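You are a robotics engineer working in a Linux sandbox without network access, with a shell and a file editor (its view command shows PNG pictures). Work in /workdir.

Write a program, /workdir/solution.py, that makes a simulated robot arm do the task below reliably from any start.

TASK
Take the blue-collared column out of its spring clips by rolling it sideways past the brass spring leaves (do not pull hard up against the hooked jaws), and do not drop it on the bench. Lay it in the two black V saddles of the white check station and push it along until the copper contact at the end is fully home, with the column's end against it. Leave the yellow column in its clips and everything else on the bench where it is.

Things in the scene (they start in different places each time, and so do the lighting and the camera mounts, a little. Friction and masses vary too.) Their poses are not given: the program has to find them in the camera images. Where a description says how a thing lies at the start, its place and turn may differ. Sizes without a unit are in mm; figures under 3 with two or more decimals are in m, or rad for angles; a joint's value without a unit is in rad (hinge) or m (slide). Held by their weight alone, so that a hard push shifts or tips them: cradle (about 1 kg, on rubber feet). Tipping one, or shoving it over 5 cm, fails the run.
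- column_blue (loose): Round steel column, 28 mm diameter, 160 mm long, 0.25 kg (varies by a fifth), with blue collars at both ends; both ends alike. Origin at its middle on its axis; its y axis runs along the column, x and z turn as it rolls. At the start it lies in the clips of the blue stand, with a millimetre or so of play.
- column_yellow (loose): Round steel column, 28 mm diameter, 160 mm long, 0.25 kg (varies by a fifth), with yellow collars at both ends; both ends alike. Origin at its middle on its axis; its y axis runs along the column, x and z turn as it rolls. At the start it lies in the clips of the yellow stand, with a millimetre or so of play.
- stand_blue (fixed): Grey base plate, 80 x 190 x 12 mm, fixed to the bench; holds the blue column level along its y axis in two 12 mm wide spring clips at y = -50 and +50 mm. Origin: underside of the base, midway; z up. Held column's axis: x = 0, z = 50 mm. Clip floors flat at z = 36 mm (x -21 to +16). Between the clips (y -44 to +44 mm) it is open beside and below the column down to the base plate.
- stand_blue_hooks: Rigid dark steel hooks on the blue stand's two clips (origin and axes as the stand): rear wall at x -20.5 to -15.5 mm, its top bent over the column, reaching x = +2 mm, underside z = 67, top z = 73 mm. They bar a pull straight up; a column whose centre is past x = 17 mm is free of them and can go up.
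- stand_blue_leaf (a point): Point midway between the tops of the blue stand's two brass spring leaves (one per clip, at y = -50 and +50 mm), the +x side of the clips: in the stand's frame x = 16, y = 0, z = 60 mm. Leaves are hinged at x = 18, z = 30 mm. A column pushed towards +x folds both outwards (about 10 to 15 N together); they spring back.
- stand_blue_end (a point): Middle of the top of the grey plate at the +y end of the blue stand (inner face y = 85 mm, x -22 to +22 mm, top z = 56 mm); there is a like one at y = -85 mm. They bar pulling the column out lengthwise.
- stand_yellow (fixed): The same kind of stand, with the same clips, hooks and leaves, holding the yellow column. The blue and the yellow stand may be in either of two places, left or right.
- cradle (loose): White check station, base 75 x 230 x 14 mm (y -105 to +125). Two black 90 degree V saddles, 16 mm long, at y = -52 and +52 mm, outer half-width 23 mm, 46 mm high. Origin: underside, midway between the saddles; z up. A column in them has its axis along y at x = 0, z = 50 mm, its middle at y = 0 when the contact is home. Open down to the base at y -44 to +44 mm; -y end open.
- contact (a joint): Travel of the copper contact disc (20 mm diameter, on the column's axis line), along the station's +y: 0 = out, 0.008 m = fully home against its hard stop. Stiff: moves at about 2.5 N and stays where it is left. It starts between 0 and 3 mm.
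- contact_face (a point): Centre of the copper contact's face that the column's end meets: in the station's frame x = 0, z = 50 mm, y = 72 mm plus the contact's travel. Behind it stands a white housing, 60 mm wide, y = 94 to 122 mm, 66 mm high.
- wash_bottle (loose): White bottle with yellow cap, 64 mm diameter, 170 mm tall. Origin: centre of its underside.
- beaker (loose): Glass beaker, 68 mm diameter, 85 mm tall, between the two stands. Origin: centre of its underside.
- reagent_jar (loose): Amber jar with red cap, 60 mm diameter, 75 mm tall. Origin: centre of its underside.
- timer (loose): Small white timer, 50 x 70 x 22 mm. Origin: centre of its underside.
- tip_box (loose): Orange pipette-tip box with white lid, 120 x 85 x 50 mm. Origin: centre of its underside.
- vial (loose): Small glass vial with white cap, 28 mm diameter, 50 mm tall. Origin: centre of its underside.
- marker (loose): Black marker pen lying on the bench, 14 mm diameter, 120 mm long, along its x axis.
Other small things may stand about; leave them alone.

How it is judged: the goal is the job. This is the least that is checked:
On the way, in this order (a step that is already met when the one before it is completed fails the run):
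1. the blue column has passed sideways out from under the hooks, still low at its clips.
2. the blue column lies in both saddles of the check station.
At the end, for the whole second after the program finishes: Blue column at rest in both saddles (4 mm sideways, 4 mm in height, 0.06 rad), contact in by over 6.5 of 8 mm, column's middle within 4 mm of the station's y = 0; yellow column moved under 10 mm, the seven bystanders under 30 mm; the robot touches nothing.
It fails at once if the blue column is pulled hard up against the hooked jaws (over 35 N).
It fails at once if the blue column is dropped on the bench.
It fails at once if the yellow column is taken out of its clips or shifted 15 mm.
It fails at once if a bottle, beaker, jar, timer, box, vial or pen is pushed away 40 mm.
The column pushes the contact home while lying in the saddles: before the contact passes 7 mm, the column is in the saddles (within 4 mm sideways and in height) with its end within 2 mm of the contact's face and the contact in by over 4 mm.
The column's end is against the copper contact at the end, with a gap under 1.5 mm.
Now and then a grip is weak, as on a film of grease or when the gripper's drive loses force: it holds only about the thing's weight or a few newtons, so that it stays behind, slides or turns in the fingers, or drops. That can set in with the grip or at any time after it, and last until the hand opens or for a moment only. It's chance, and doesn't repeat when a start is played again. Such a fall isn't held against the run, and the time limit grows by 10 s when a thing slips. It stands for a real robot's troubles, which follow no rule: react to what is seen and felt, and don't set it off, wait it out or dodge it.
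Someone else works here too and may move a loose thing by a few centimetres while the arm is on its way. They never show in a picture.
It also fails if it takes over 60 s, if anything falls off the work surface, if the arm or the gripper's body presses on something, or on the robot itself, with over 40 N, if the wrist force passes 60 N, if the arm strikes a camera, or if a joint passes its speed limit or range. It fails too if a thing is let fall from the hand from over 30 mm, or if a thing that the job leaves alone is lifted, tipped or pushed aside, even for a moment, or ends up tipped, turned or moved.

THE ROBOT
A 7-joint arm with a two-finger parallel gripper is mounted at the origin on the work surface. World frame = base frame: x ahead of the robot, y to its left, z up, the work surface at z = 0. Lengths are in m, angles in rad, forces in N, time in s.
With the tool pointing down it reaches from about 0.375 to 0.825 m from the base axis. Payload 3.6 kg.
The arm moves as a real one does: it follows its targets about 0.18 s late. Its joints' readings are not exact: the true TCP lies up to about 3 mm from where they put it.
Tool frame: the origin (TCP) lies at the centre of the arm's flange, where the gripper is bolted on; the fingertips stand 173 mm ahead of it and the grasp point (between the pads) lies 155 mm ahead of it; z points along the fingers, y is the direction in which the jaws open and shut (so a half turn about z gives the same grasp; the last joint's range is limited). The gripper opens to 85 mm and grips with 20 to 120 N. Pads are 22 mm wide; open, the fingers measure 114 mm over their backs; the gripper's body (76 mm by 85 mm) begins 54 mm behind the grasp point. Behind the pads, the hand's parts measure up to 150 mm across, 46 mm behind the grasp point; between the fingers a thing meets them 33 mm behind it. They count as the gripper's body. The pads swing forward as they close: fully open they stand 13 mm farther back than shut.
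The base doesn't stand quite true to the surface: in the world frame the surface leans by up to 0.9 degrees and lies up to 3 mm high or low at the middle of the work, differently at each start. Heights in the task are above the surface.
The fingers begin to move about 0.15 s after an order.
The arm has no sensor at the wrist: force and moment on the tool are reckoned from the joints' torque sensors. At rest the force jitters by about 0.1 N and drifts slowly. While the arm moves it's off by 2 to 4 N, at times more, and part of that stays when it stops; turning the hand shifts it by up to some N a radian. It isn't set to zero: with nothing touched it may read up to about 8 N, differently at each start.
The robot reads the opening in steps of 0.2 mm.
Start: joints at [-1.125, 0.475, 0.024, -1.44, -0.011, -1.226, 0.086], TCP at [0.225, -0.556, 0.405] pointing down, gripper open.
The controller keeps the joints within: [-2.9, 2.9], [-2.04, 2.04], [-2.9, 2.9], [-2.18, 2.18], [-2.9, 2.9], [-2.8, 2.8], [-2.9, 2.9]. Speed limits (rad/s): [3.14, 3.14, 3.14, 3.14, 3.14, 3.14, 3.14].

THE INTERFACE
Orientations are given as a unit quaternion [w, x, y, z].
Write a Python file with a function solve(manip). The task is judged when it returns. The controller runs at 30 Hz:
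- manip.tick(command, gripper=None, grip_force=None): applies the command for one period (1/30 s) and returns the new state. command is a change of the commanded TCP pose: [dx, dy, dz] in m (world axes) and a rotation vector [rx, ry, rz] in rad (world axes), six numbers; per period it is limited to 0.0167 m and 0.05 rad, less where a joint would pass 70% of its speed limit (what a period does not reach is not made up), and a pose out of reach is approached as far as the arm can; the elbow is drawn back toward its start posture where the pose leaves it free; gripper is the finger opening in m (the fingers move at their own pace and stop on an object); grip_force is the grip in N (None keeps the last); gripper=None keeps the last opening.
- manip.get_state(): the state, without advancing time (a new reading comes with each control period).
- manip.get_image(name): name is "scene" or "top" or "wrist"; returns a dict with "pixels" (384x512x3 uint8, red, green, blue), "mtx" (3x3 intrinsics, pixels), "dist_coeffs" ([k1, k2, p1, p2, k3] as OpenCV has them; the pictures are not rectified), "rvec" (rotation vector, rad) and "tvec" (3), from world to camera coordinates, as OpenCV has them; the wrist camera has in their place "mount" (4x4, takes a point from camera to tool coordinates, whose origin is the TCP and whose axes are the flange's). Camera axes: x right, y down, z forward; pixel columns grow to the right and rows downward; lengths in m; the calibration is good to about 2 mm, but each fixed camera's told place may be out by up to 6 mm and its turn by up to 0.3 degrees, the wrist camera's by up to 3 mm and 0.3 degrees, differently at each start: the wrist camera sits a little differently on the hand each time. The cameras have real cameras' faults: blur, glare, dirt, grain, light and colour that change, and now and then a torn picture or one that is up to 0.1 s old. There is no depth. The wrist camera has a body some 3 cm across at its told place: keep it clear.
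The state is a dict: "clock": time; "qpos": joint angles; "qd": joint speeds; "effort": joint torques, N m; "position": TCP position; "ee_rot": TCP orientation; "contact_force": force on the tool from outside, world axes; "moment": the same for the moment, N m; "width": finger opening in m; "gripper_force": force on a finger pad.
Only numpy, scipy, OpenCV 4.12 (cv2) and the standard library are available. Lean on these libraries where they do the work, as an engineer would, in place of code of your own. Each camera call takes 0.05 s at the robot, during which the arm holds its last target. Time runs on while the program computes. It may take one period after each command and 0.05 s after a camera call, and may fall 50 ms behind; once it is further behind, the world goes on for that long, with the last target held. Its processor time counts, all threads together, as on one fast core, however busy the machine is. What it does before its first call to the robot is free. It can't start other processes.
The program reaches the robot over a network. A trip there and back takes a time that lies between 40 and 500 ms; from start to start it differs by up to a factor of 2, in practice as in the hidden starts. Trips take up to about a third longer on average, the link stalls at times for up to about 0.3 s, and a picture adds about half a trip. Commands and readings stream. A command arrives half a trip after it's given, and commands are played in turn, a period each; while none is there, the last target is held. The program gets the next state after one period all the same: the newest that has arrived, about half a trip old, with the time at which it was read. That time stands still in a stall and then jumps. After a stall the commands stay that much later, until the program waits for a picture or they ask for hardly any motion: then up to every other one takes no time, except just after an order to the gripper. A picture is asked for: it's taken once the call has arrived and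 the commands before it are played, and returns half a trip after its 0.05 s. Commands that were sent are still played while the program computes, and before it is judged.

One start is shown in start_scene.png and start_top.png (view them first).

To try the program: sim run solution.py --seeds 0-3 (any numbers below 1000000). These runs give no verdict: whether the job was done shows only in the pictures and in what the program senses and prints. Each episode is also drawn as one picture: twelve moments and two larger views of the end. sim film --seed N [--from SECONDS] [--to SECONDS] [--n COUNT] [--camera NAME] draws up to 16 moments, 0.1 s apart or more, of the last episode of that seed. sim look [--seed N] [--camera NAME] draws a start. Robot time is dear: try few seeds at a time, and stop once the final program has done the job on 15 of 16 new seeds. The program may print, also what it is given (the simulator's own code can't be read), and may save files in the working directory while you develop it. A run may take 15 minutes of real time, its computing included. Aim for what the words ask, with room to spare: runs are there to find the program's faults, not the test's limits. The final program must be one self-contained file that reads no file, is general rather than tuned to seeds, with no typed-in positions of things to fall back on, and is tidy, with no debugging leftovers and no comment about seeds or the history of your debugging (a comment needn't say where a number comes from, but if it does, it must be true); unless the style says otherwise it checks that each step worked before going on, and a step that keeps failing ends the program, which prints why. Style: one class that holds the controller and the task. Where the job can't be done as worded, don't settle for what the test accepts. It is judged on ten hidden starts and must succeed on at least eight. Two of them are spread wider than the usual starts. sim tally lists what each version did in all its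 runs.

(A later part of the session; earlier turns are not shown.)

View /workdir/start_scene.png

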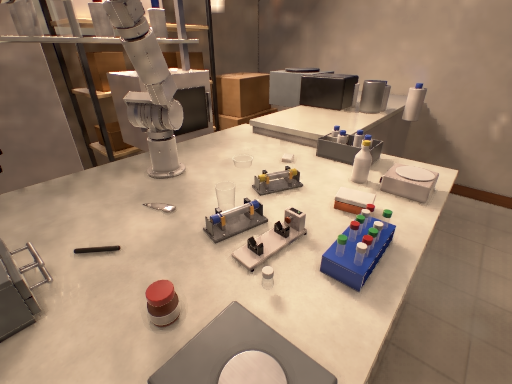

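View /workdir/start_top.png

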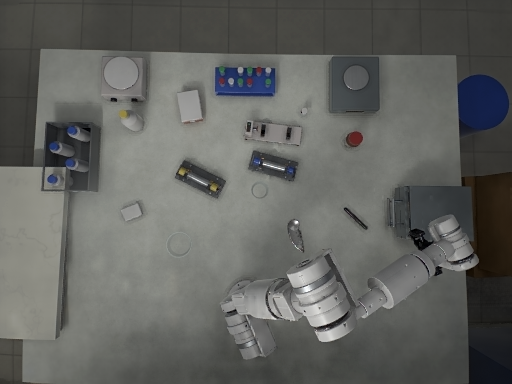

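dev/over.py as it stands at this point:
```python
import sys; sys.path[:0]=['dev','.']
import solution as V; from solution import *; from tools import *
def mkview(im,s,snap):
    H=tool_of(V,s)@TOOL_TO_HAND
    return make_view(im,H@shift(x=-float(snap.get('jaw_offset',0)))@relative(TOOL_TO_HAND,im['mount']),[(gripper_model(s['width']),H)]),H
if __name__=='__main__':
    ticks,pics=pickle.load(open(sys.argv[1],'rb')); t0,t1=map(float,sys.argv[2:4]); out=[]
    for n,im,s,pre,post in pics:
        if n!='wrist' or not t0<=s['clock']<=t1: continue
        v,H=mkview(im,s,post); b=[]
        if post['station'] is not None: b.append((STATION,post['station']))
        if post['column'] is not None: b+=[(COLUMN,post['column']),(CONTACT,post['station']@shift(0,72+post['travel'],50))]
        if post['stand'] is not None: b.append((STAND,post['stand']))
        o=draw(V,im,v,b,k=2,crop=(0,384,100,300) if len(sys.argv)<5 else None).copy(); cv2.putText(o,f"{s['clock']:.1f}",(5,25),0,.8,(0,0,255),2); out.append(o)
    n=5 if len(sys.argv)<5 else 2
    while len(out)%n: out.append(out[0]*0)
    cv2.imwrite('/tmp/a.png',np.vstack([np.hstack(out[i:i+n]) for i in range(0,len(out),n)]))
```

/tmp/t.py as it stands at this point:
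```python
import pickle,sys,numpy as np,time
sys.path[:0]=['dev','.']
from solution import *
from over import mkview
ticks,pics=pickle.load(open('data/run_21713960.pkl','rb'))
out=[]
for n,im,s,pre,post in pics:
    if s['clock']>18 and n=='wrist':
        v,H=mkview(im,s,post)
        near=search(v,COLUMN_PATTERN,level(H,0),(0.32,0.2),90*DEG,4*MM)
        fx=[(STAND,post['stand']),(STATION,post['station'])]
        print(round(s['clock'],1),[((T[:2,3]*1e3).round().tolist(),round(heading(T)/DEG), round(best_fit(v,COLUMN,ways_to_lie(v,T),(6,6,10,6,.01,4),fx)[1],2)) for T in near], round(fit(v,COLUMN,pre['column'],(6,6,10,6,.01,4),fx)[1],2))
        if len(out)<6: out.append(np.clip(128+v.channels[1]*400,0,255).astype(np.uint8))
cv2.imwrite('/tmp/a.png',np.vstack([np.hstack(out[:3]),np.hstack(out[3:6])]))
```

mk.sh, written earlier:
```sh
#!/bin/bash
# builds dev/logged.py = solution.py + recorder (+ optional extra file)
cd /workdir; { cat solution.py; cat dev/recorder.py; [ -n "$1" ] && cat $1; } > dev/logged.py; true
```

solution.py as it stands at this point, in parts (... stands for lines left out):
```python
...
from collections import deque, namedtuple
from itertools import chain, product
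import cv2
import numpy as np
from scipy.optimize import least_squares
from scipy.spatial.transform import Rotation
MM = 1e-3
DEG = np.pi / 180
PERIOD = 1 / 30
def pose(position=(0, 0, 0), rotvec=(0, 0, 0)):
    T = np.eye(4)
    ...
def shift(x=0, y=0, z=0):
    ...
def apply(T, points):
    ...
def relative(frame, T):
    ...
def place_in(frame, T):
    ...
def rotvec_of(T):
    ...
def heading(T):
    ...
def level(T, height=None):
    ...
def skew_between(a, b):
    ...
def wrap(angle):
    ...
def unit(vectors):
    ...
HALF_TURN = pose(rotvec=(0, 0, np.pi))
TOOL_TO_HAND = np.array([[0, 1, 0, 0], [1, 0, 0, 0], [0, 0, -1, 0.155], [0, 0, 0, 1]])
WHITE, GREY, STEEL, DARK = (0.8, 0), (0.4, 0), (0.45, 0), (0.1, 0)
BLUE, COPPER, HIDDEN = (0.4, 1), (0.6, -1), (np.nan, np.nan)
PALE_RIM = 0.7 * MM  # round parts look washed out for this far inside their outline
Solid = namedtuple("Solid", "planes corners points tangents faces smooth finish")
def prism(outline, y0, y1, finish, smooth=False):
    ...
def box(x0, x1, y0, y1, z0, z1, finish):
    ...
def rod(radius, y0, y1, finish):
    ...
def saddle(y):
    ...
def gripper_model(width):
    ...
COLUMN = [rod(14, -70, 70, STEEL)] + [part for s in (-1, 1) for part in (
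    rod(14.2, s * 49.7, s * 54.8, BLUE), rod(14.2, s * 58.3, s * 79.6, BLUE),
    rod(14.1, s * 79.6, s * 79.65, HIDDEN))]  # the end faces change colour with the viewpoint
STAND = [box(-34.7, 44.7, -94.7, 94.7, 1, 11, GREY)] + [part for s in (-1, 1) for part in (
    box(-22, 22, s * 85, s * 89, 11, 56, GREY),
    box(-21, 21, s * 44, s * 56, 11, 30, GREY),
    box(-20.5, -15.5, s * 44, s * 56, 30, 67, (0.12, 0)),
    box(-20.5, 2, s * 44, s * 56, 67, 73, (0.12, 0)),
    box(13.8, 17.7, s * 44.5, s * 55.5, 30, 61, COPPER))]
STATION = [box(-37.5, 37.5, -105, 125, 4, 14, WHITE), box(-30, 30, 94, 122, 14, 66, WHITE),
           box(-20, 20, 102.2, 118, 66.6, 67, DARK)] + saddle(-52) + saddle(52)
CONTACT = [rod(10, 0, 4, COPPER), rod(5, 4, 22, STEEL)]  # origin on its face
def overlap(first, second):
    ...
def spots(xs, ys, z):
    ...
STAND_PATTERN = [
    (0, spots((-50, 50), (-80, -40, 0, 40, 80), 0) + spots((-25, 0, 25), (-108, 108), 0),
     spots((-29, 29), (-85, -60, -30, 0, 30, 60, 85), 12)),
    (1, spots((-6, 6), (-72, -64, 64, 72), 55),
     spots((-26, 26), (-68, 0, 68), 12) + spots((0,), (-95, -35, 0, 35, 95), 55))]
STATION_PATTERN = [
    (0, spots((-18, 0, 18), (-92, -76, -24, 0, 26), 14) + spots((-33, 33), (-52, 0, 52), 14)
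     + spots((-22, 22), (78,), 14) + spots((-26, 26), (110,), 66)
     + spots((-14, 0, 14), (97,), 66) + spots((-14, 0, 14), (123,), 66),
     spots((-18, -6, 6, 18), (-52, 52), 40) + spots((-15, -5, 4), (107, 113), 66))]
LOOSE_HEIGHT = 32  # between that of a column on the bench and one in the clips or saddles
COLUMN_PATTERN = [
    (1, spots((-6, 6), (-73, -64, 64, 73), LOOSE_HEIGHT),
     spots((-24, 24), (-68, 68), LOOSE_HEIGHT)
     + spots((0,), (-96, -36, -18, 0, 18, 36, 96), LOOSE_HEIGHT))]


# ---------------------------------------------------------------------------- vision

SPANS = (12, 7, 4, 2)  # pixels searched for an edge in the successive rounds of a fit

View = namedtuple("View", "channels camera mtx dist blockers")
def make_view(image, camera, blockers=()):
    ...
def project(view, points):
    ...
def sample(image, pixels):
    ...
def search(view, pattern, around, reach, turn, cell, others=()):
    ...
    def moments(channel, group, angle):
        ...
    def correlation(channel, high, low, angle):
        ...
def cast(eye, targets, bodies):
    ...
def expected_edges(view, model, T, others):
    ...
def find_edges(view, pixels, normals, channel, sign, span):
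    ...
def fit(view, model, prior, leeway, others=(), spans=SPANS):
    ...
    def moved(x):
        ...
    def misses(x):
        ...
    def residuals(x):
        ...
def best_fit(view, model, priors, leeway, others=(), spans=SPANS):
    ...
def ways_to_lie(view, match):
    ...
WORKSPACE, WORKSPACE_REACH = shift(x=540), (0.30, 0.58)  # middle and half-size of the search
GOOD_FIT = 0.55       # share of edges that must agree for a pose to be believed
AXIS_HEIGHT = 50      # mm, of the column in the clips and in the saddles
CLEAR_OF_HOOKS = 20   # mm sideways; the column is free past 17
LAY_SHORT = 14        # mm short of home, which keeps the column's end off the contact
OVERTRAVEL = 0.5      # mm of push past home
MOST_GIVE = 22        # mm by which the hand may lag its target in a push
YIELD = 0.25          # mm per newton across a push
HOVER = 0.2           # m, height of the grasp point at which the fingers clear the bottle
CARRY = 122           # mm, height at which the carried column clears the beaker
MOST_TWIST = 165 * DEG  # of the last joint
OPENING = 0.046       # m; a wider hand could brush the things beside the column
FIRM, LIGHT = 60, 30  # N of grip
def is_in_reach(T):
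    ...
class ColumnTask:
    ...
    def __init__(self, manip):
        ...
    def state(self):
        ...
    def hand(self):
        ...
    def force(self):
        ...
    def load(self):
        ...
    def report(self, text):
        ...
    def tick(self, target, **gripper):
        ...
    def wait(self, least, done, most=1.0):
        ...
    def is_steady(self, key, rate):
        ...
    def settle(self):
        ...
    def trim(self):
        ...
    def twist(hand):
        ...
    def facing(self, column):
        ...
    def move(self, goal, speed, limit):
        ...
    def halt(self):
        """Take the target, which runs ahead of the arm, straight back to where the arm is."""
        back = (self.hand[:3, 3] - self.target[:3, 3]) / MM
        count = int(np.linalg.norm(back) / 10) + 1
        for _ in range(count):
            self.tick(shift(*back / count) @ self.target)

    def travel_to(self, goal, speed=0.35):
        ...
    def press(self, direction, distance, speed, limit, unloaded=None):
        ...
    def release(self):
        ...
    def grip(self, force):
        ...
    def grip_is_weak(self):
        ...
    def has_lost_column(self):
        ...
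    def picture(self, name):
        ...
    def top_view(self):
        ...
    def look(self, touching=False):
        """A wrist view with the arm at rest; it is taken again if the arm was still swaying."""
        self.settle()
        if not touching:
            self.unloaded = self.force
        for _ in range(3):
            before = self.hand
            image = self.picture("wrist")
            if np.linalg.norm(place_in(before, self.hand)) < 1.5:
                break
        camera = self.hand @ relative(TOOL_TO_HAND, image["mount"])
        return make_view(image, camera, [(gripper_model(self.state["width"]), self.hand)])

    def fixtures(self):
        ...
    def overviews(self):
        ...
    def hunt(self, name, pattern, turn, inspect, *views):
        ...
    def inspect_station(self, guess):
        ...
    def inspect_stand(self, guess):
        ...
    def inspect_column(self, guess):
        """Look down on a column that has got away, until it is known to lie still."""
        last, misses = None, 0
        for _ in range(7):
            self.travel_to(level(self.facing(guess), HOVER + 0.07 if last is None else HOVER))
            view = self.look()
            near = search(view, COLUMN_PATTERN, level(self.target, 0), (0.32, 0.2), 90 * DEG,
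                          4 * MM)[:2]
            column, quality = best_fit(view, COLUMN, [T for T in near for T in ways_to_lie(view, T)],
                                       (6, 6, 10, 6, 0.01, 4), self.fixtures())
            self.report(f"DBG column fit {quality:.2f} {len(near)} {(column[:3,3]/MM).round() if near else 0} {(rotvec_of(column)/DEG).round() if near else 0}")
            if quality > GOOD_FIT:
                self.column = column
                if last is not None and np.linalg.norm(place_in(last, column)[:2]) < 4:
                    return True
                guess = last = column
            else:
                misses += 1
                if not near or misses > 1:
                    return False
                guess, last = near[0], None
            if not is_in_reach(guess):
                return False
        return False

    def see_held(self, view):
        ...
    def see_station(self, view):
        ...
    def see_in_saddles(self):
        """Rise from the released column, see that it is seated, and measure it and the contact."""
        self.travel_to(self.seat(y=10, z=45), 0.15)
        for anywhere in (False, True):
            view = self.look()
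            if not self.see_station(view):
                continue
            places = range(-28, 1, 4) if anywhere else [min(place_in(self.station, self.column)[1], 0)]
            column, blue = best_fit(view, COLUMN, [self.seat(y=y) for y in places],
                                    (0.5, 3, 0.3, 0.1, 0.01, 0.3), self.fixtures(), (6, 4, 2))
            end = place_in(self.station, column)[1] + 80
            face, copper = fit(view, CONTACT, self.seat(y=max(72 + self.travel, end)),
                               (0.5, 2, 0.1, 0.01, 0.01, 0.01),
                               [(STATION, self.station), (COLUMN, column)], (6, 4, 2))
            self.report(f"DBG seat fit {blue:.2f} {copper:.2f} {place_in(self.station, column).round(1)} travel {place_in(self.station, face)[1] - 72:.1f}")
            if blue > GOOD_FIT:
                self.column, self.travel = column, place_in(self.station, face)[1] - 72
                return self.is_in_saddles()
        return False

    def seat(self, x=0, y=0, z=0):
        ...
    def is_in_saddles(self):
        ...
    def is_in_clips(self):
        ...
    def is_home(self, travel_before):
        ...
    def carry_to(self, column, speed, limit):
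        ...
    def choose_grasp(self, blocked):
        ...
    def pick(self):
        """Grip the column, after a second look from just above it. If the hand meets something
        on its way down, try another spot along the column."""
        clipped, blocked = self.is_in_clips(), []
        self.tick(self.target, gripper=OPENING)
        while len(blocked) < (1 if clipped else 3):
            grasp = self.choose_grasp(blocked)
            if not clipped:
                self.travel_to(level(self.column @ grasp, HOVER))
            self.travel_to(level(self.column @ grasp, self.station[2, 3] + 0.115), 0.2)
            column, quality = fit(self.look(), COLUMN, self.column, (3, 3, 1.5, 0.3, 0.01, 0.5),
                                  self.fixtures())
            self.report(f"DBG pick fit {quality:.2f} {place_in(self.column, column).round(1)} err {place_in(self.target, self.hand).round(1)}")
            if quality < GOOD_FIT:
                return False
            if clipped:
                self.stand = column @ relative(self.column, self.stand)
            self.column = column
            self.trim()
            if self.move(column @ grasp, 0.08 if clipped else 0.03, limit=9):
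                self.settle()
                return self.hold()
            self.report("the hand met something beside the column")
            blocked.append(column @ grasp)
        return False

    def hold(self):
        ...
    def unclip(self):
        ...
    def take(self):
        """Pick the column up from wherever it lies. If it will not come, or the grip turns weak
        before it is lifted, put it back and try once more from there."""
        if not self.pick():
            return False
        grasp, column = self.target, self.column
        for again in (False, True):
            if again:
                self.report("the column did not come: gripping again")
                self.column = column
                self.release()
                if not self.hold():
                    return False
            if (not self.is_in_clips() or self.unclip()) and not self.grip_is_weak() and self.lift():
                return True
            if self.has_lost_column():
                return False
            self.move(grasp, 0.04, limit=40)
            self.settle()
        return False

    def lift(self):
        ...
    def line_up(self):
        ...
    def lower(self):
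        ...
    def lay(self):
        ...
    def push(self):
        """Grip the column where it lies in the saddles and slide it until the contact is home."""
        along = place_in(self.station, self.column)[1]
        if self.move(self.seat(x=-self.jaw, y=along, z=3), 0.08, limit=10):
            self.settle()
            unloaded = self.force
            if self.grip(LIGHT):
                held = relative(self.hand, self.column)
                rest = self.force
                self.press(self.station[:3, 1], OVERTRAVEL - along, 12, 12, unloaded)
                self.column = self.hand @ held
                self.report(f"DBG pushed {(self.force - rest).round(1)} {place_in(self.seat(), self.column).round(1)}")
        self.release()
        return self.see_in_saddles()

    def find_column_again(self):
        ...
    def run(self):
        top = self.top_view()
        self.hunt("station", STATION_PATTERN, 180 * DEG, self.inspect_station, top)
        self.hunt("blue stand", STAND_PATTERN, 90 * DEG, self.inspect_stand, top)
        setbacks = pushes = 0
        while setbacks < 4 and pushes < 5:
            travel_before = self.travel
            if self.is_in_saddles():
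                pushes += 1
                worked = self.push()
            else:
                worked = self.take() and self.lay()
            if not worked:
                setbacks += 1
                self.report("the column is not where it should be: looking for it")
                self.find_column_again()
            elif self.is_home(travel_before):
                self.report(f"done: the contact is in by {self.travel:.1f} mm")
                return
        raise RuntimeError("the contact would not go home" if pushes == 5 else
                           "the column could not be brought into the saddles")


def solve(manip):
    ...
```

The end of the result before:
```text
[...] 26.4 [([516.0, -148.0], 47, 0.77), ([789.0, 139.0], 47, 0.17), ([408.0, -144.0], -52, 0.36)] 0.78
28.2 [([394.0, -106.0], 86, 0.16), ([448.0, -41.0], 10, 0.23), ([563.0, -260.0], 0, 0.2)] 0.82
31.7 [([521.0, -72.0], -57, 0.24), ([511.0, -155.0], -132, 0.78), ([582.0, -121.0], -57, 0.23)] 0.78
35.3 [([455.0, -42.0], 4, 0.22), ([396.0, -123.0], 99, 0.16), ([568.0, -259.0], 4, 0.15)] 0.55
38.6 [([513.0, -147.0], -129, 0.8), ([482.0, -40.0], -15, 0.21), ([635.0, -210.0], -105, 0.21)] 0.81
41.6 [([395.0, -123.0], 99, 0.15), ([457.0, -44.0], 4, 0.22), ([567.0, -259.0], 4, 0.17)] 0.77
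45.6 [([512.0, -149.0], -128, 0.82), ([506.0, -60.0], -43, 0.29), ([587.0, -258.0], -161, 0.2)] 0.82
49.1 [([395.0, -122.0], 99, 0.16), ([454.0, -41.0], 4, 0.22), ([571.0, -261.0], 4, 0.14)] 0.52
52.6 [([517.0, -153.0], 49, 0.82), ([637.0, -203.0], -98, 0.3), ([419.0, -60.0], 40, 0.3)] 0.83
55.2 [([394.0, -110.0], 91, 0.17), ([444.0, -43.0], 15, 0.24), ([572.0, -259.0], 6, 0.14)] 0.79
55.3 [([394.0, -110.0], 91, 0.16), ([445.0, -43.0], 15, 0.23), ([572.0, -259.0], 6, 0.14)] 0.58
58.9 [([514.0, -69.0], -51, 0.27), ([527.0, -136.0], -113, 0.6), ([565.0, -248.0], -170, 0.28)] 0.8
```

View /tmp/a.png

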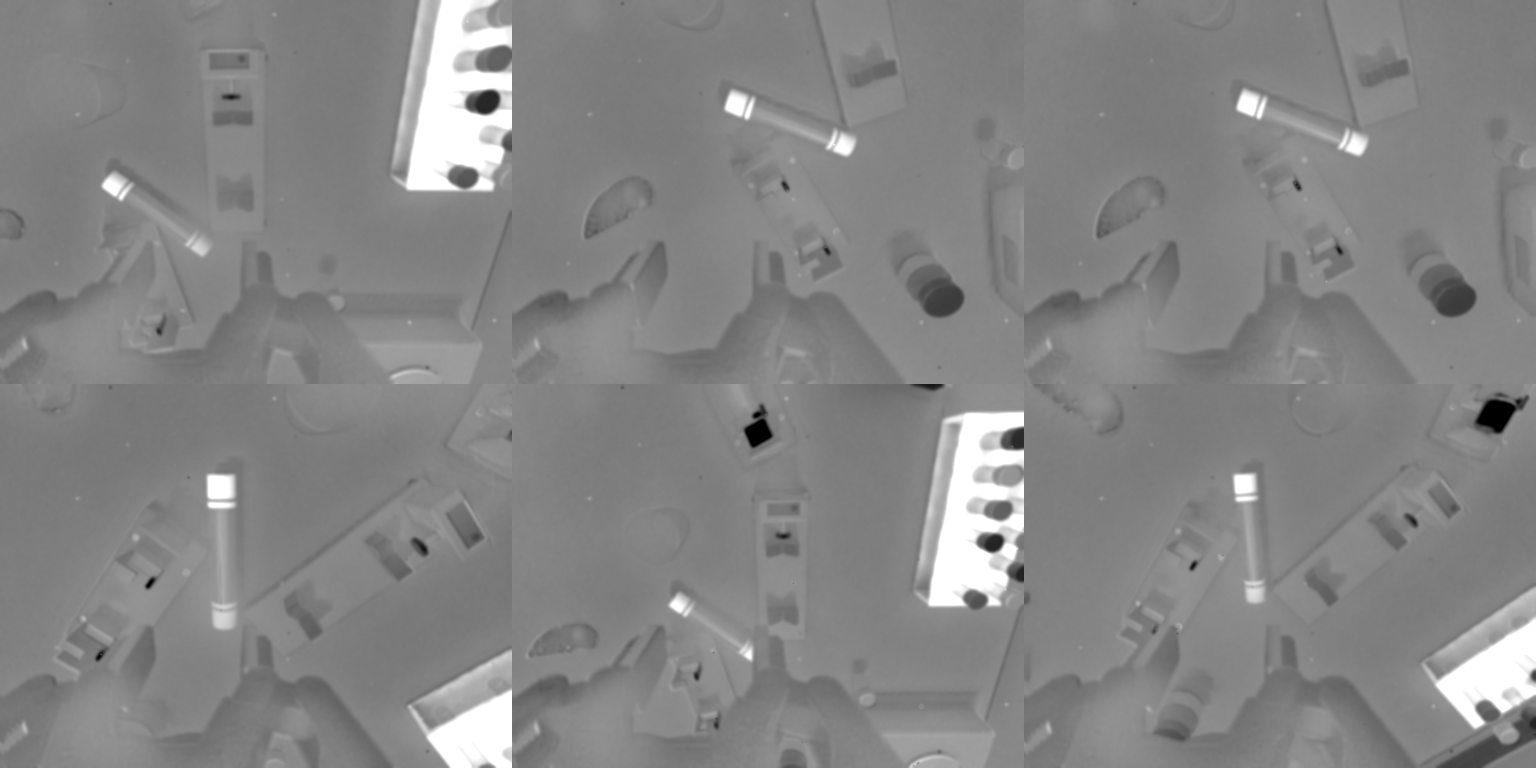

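```bash
cd /workdir && cat > /tmp/t.py <<'E'
import pickle,sys,glob,numpy as np,time
sys.path[:0]=['dev','.']
from solution import *
from over import mkview
from multiprocessing import Pool
h=LOOSE_HEIGHT
P={'old':COLUMN_PATTERN,
 'each':[(1, spots((-6,6),(s*64,s*72),h), spots((-24,24),(s*68,),h)+spots((0,),(s*18,s*36,s*96),h)) for s in(-1,1)],
 'each2':[(1, spots((-6,6),(s*61,s*69),h), spots((-24,24),(s*45,s*68,),h)+spots((-8,8),(s*96,),h)+spots((0,),(s*30,),h)) for s in(-1,1)],
 'each3':[(1, spots((-6,6),(s*62,s*70),h), spots((-24,24),(s*58,s*74,),h)+spots((0,),(s*15,s*32,s*96),h)) for s in(-1,1)],
}
def job(f):
    ticks,pics=pickle.load(open(f,'rb')); rows=[]
    for n,im,s,pre,post in pics:
        if n!='wrist' or s['clock']<13 or post.get('stand') is None: continue
        v,H=mkview(im,s,post)
        if H[2,3]<0.19 or s['width']<0.04: continue
        fx=[(STAND,post['stand']),(STATION,post['station'])]
        r=[]
        for k,p in P.items():
            near=search(v,p,level(H,0),(0.32,0.2),90*DEG,4*MM)
            q=[best_fit(v,COLUMN,ways_to_lie(v,T),(6,6,10,6,.01,4),fx)[1] for T in near]+[0,0,0]
            r.append([q[0],max(q[:2]),max(q[:3])])
        rows.append((f[-12:-4],s['clock'],np.array(r)))
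    return rows
if __name__=='__main__':
    fs=sorted(glob.glob('data/run_*.pkl'))[-22:]
    rows=sum(Pool(4).map(job,fs),[])
    for f,t,r in rows:
        if (r[:,0]<.55).any(): print(f,round(t,1),r.round(2).tolist())
    print(len(rows),list(P),(np.array([r for _,_,r in rows])>.55).sum(0))
E
OMP_NUM_THREADS=1 python3 /tmp/t.py
```

```text
21713960 19.2 [[0.35, 0.35, 0.35], [0.7, 0.7, 0.7], [0.69, 0.69, 0.69], [0.7, 0.7, 0.7]]
21713960 23.9 [[0.23, 0.23, 0.23], [0.79, 0.79, 0.79], [0.79, 0.79, 0.79], [0.79, 0.79, 0.79]]
21713960 26.4 [[0.77, 0.77, 0.77], [0.3, 0.77, 0.77], [0.77, 0.77, 0.77], [0.77, 0.77, 0.77]]
21713960 28.2 [[0.16, 0.23, 0.23], [0.81, 0.81, 0.81], [0.81, 0.81, 0.81], [0.81, 0.81, 0.81]]
21713960 31.7 [[0.24, 0.78, 0.78], [0.18, 0.28, 0.28], [0.24, 0.24, 0.24], [0.2, 0.2, 0.2]]
21713960 35.3 [[0.22, 0.22, 0.22], [0.78, 0.78, 0.78], [0.78, 0.78, 0.78], [0.78, 0.78, 0.78]]
21713960 41.6 [[0.15, 0.22, 0.22], [0.77, 0.77, 0.77], [0.77, 0.77, 0.77], [0.77, 0.77, 0.77]]
21713960 49.1 [[0.16, 0.22, 0.22], [0.8, 0.8, 0.8], [0.8, 0.8, 0.8], [0.8, 0.8, 0.8]]
21713960 55.2 [[0.17, 0.24, 0.24], [0.84, 0.84, 0.84], [0.82, 0.82, 0.82], [0.84, 0.84, 0.84]]
21713960 55.3 [[0.16, 0.23, 0.23], [0.81, 0.81, 0.81], [0.81, 0.81, 0.81], [0.81, 0.81, 0.81]]
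21713960 58.9 [[0.27, 0.6, 0.6], [0.82, 0.82, 0.82], [0.82, 0.82, 0.82], [0.82, 0.82, 0.82]]
54 ['old', 'each', 'each2', 'each3'] [[44 46 46]
 [52 53 53]
 [53 53 53]
 [53 53 53]]
```

```bash
cd /workdir && python3 - <<'E'
s=open('solution.py').read()
def rep(a,b):
    global s
    assert s.count(a)==1,(s.count(a),a)
    s=s.replace(a,b)
rep('''COLUMN_PATTERN = [
    (1, spots((-6, 6), (-73, -64, 64, 73), LOOSE_HEIGHT),
     spots((-24, 24), (-68, 68), LOOSE_HEIGHT)
     + spots((0,), (-96, -36, -18, 0, 18, 36, 96), LOOSE_HEIGHT))]
''','''COLUMN_PATTERN = [  # each collar is scored by itself, as glare can make one of them pale
    (1, spots((-6, 6), (s * 62, s * 70), LOOSE_HEIGHT),
     spots((-24, 24), (s * 58, s * 74), LOOSE_HEIGHT)
     + spots((0,), (s * 15, s * 32, s * 96), LOOSE_HEIGHT)) for s in (-1, 1)]
''')
rep('''            column, quality = best_fit(view, COLUMN, [T for T in near for T in ways_to_lie(view, T)],
                                       (6, 6, 10, 6, 0.01, 4), self.fixtures())
''','''            priors = [guess] + [T for match in near for T in ways_to_lie(view, match)]
            column, quality = best_fit(view, COLUMN, priors, (6, 6, 10, 6, 0.01, 4),
                                       self.fixtures())
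''')
rep('''            places = range(-28, 1, 4) if anywhere else [min(place_in(self.station, self.column)[1], 0)]
''','''            expected = min(place_in(self.station, self.column)[1], 0)
            places = range(-28, 1, 4) if anywhere else [expected]
''')
open('dev/debug_solution.py','w').write(s)
s=''.join(l for l in s.splitlines(True) if 'DBG' not in l)
rep('''                rest = self.force
                self.press(self.station''','''                self.press(self.station''')
rep('''            face, copper = fit(view, CONTACT, self.seat(y=max(72 + self.travel, end)),
                               (0.5, 2, 0.1, 0.01, 0.01, 0.01),
                               [(STATION, self.station), (COLUMN, column)], (6, 4, 2))
''','''            face, _ = fit(view, CONTACT, self.seat(y=max(72 + self.travel, end)),
                          (0.5, 2, 0.1, 0.01, 0.01, 0.01),
                          [(STATION, self.station), (COLUMN, column)], (6, 4, 2))
''')
open('solution.py','w').write(s)
E
awk 'length>100{print FILENAME": "FNR}' solution.py; python3 -m pyflakes solution.py 2>&1 | head; cat dev/recorder.py; sed -i 's/cat solution.py/cat dev\/debug_solution.py/' dev/mk.sh
```

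```text
solution.py: 802


import pickle as _pk, time as _t, traceback as _tb
class _Rec:
    def __init__(s,m): s.m=m; s.ticks=[]; s.pics=[]; s.task=None; s.hook=None
    def snap(s):
        t=s.task
        return {k:(None if getattr(t,k) is None else np.copy(getattr(t,k))) for k in ('stand','station','column','held','travel','jaw','target')}
    def get_state(s): return s.m.get_state()
    def tick(s,c,**k):
        if s.hook: c,k=s.hook(s,c,k)
        st=s.m.tick(c,**k); s.ticks.append((np.array(c),k,st,s.task.target))
        if s.pics and s.pics[-1][4] is None: s.pics[-1][4]=s.snap()
        return st
    def get_image(s,n):
        if s.pics and s.pics[-1][4] is None: s.pics[-1][4]=s.snap()
        im=s.m.get_image(n); s.pics.append([n,im,s.m.get_state(),s.snap(),None]); return im
HOOK=None
def solve(manip):
    r=_Rec(manip); r.hook=HOOK; task=ColumnTask(r); r.task=task
    try: task.run()
    except RuntimeError as e: task.report(f"gave up: {e}")
    except Exception: print(_tb.format_exc())
    finally:
        if r.pics and r.pics[-1][4] is None: r.pics[-1][4]=r.snap()
        n=f'/workdir/data/run_{int(_t.time()*100)%10**8}.pkl'; _pk.dump((r.ticks,r.pics),open(n,'wb')); print(n,'trip',round(task.trip,3))
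```

```bash
cd /workdir && python3 - <<'E'
for f in ('solution.py','dev/debug_solution.py'):
    s=open(f).read()
    a='''            if (not self.is_in_clips() or self.unclip()) and not self.grip_is_weak() and self.lift():
                return True
'''
    b='''            free = not self.is_in_clips() or self.unclip()
            if free and not self.grip_is_weak() and self.lift():
                return True
'''
    assert a in s
    open(f,'w').write(s.replace(a,b))
E
dev/mk.sh dev/inject2.py && sim run dev/logged.py --seeds 220 2>&1 | tail -60
```

```text
seed 220: ran (46.54 s, 1.35 s of it while the program computed)
  peaks (forces smoothed over 0.04 s; joint_speed as a share of its limit): {'wrist_N': 17.7, 'joint_speed': 0.48}
  printed:
    INJECT (0.0281, 10, 5)
      3.8 s  DBG station fit 0.84
      6.4 s  DBG stand fit 0.73 0.87
      6.4 s  DBG stand fit 0.42 0.59
      6.5 s  DBG grasp 0 True 0
      8.1 s  DBG pick fit 0.74 [-0.2 -0.8  0.4] err [-0.8  0.9 -0.7]
     10.8 s  DBG held fit 0.65 [-1.1 -6.4  0.7] [ 0.1 -0.   0.2] w 0.0263 59.0
     13.0 s  DBG held fit 0.78 [-1.1 -6.2  1.1] [ 0.2 -0.   0.1] w 0.0263 60.2
     13.0 s  DBG unclip [21.2 -4.9 51.6] [-13.3   7.7   9. ]
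     14.9 s  INJECT slip
     16.4 s  the column is not where it should be: looking for it
     18.4 s  DBG column fit 0.71 2 [ 504. -142.    7.] [ 1.  0. 55.]
     21.1 s  DBG column fit 0.83 2 [ 505. -144.    8.] [-0. -0. 55.]
     21.5 s  DBG grasp 12 True 30
     23.1 s  DBG pick fit 0.82 [-1.  -0.5  0.3] err [ 0.1 -0.2  0.2]
     28.8 s  DBG held fit 0.83 [ -1.6 -30.7 -17.3] [0.1 0.  0.1] w 0.0255 60.2
     32.8 s  DBG held fit 0.73 [ -1.6 -30.7 -16.9] [0.2 0.  0.1] w 0.0255 59.1
     32.8 s  DBG station fit 0.94 [ 2.6 -0.5  0.4] [ 0.  -0.   0.9]
     33.9 s  DBG held fit 0.77 [ -1.6 -30.4 -16.4] [ 0.3  0.  -0.1] w 0.0255 59.1
     33.9 s  DBG station fit 0.95 [-0.2 -0.3  0.1] [0. 0. 0.]
     36.9 s  DBG lower [  0.2 -14.2   1.6] 14.7
     38.4 s  DBG station fit 0.96 [-0.1  0.1  0.5] [ 0.  -0.  -0.1]
     38.4 s  DBG seat fit 0.88 0.83 [ -0.1 -14.6  50.1] travel 0.2
     43.5 s  DBG pushed [  0.  -10.4   7.8] [-0.3  0.9 -0.1]
     45.1 s  DBG station fit 0.92 [-0.2  1.1 -0.1] [ 0.   0.  -0.2]
     45.1 s  DBG seat fit 0.76 0.84 [ 0.   0.1 49.9] travel 7.6
     45.1 s  done: the contact is in by 7.6 mm
    /workdir/data/run_21754551.pkl trip 0.04
seed 220 drawn, picture: /workdir/pics/film_45_220.png
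1 run
```

```bash
cd /workdir && dev/mk.sh dev/inject.py && sim run dev/logged.py --seeds 203,209,211 2>&1 | grep -v "station fit\|stand fit" | tail -120
```

```text
seed 203: ran (48.78 s, 1.38 s of it while the program computed)
  peaks (forces smoothed over 0.04 s; joint_speed as a share of its limit): {'wrist_N': 20.53, 'joint_speed': 0.45}; upsets: ['cradle was moved 23 mm at 3.3 s']
  printed:
    INJECT ('lift', 85)
      8.4 s  DBG grasp 0 True 0
      9.9 s  DBG pick fit 0.83 [ 1.3 -1.4  0.3] err [-0.6 -0.6 -0.3]
     13.0 s  DBG held fit 0.72 [0.7 0.4 0.4] [ 0.1 -0.  -0.4] w 0.0278 6.1
     14.9 s  DBG held fit 0.73 [ 0.1 -2.3 -0. ] [ 0.2 -0.  -0.4] w 0.0265 59.6
     14.9 s  DBG unclip [21.8 -0.2 50.2] [-8.9  3.9  9.2]
     16.1 s  INJECT drop at stand [27. -2. 86.] station [-261.  223.   85.]
     17.9 s  the column is not where it should be: looking for it
     20.0 s  DBG column fit 0.79 2 [630. 229.  10.] [ -0.   0. -34.]
     22.3 s  DBG column fit 0.78 2 [630. 229.  11.] [ -0.   0. -34.]
     22.7 s  DBG grasp 0 True 45
     24.7 s  DBG pick fit 0.79 [ 0.7 -0.7  0.6] err [-0.1  0.1 -0.6]
     31.0 s  DBG held fit 0.93 [  0.4 -45.4  -7.6] [ 0.1  0.3 -0.7] w 0.0262 61.5
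     34.6 s  DBG held fit 0.82 [  0.1 -45.2  -7.8] [ 0.1  0.3 -0.6] w 0.0262 59.0
     35.8 s  DBG held fit 0.89 [  0.3 -44.9  -7.4] [ 0.2  0.3 -0.7] w 0.0262 59.0
     38.8 s  DBG lower [  0.8 -14.    1.2] 9.9
     41.1 s  DBG seat fit 0.77 0.69 [ -0.3 -14.7  50. ] travel 0.2
     45.6 s  DBG pushed [ 2.3 -9.3 10.9] [-0.2  0.5 -0.2]
     47.3 s  DBG seat fit 0.83 0.80 [-0.1  0.2 49.9] travel 7.8
     47.3 s  done: the contact is in by 7.8 mm
    /workdir/data/run_21769164.pkl trip 0.061
seed 209: ran (26.22 s, 1.12 s of it while the program computed)
  peaks (forces smoothed over 0.04 s; joint_speed as a share of its limit): {'wrist_N': 33.41, 'joint_speed': 0.31}
  printed:
    INJECT ('lift', 85)
      7.5 s  DBG grasp 0 True 0
      8.9 s  DBG pick fit 0.80 [-0.2 -0.9  0.4] err [-0.  -0.4 -0. ]
     11.6 s  DBG held fit 0.85 [-0.3 -0.4  0.9] [ 0.1  0.1 -0.3] w 0.0263 58.9
     13.7 s  DBG held fit 0.87 [-0.2 -0.4  1.1] [ 0.2  0.1 -0.2] w 0.0263 59.5
     13.7 s  DBG unclip [21.5 -4.2 50.7] [-11.4   2.6   7. ]
     15.1 s  INJECT drop at stand [27.  0. 88.] station [ -85. -331.   88.]
     16.8 s  the column is not where it should be: looking for it
     18.9 s  DBG column fit 0.78 2 [ 685. -381.   14.] [ -0.   0. -21.]
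     20.9 s  DBG column fit 0.75 2 [ 684. -381.   17.] [  0.  -0. -21.]
     21.3 s  DBG grasp 0 True 0
     22.7 s  DBG pick fit 0.75 [ 0.1 -0.6  0.3] err [ 0.1 -0.6  0.2]
     24.7 s  the hand met something beside the column
     24.7 s  DBG grasp 0 True 30
     24.8 s  gave up: the hand met something on its way
    /workdir/data/run_21762697.pkl trip 0.056
seed 211: ran (52.08 s, 1.62 s of it while the program computed)
  peaks (forces smoothed over 0.04 s; joint_speed as a share of its limit): {'wrist_N': 30.94, 'joint_speed': 0.28}; upsets: ['cradle was moved 22 mm at 2.9 s']
  printed:
    INJECT ('lift', 85)
      6.4 s  DBG grasp 0 True 0
      8.0 s  DBG pick fit 0.82 [ 1.7 -1.1  0.9] err [-0.2 -0.3 -0.3]
     10.8 s  DBG held fit 0.75 [-0.5 -0.5 -0.1] [ 0.   0.  -0.3] w 0.0263 59.2
     13.1 s  DBG held fit 0.76 [-0.8 -0.3  0.1] [ 0.1  0.  -0.5] w 0.0263 60.1
     13.1 s  DBG unclip [26.   1.3 50.4] [-10.8  -1.3   9.8]
     14.3 s  INJECT drop at stand [29.  0. 88.] station [-189.  226.   92.]
     15.7 s  the column is not where it should be: looking for it
     17.8 s  DBG column fit 0.71 2 [672. 343.  13.] [-0. -0. 26.]
     19.8 s  DBG column fit 0.78 2 [672. 342.  16.] [ 1.  0. 26.]
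     20.2 s  DBG grasp 0 True 0
     21.6 s  DBG pick fit 0.74 [ 0.1 -0.1 -0.2] err [0.4 0.  0.4]
     27.8 s  DBG held fit 0.73 [ 0.1  0.  -5.1] [ 0.6  0.1 -0.2] w 0.0263 61.2
     32.0 s  DBG held fit 0.86 [-0.2  0.2 -4.8] [ 0.7  0.1 -0.5] w 0.0262 59.2
     33.2 s  DBG held fit 0.80 [-0.3  0.2 -5.1] [ 0.7  0.1 -0.5] w 0.0262 59.2
     36.2 s  DBG lower [  0.5 -14.    0.3] 3.0
     38.7 s  DBG seat fit 0.79 0.65 [ -0.2 -14.4  50. ] travel 0.3
     42.1 s  DBG pushed [-0.9 -2.7 -6.2] [-0.2  0.9  0.1]
     43.8 s  DBG seat fit 0.34 0.18 [-0.  -0.1 50. ] travel 8.2
     44.3 s  DBG seat fit 0.78 0.67 [ -0.1 -14.5  50. ] travel 0.2
     49.1 s  DBG pushed [-3.7 -7.   0.8] [-0.1  0.5  0.1]
     50.6 s  DBG seat fit 0.77 0.83 [-0.1  0.1 49.9] travel 7.7
     50.6 s  done: the contact is in by 7.7 mm
    /workdir/data/run_21773261.pkl trip 0.04
seed 203 drawn, picture: /workdir/pics/film_48_203.png
seed 209 drawn, picture: /workdir/pics/film_48_209.png
seed 211 drawn, picture: /workdir/pics/film_48_211.png
3 run
```

```bash
cd /workdir && python3 - <<'E'
for f in ('solution.py','dev/debug_solution.py'):
    s=open(f).read()
    a='''            self.tick(shift(*back / count) @ self.target)
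'''
    assert s.count(a)==1
    s=s.replace(a,a+'        self.settle()\n')
    a='''                self.report(f"done: the contact is in by {self.travel:.1f} mm")
'''
    b='''                self.report(f"done: the contact is in by {self.travel:.1f} mm, the column is "
                            f"{place_in(self.seat(), self.column).round(1)} mm from its seat")
'''
    assert s.count(a)==1
    s=s.replace(a,b)
    open(f,'w').write(s)
E
awk 'length>100{print FILENAME": "FNR}' solution.py; grep -n -i "dbg\|seed\|debug" solution.py
python3 - <<'E'
import ast,re
src=open('/workdir/solution.py').read(); t=ast.parse(src)
names=set()
for n in ast.walk(t):
    if isinstance(n,(ast.FunctionDef,ast.ClassDef)): names.add(n.name)
    if isinstance(n,ast.Name) and isinstance(n.ctx,ast.Store): names.add(n.id)
print([n for n in names if len(re.findall(r'\b'+n+r'\b',src))<2])
for f in ast.walk(t):
    if isinstance(f,ast.FunctionDef):
        st={n.id for n in ast.walk(f) if isinstance(n,ast.Name) and isinstance(n.ctx,ast.Store)}|{a.arg for a in f.args.args}
        ld={n.id for n in ast.walk(f) if isinstance(n,ast.Name) and isinstance(n.ctx,ast.Load)}
        if st-ld-{'_'}: print(f.name,st-ld-{'_'})
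E
sim run solution.py --seeds 300-303 2>&1
```

```text
['__init__']
seed 300: ran (31.81 s, 0.7 s of it while the program computed)
  peaks (forces smoothed over 0.04 s; joint_speed as a share of its limit): {'wrist_N': 27.59, 'joint_speed': 0.22}; upsets: ['cradle was moved 15 mm at 2.8 s']
  printed:
     30.4 s  done: the contact is in by 7.9 mm, the column is [-0.1  0.3 -0.2] mm from its seat
seed 301: ran (29.33 s, 0.72 s of it while the program computed)
  peaks (forces smoothed over 0.04 s; joint_speed as a share of its limit): {'wrist_N': 11.72, 'joint_speed': 0.33}; upsets: ['cradle was moved 23 mm at 2.5 s']
  printed:
     27.9 s  done: the contact is in by 7.7 mm, the column is [ 0.1  0.1 -0.1] mm from its seat
seed 302: ran (30.62 s, 0.7 s of it while the program computed)
  peaks (forces smoothed over 0.04 s; joint_speed as a share of its limit): {'wrist_N': 20.27, 'joint_speed': 0.19}; upsets: ['cradle was moved 35 mm at 2.9 s']
  printed:
     29.2 s  done: the contact is in by 7.7 mm, the column is [-0.2  0.1 -0.3] mm from its seat
seed 303: ran (29.8 s, 0.68 s of it while the program computed)
  peaks (forces smoothed over 0.04 s; joint_speed as a share of its limit): {'wrist_N': 12.82, 'joint_speed': 0.27}
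  printed:
     28.4 s  done: the contact is in by 7.9 mm, the column is [-0.1  0.3 -0.2] mm from its seat
seed 300 drawn, picture: /workdir/pics/film_52_300.png
seed 301 drawn, picture: /workdir/pics/film_52_301.png
seed 302 drawn, picture: /workdir/pics/film_52_302.png
seed 303 drawn, picture: /workdir/pics/film_52_303.png
4 run
```

View /workdir/pics/film_52_300.png

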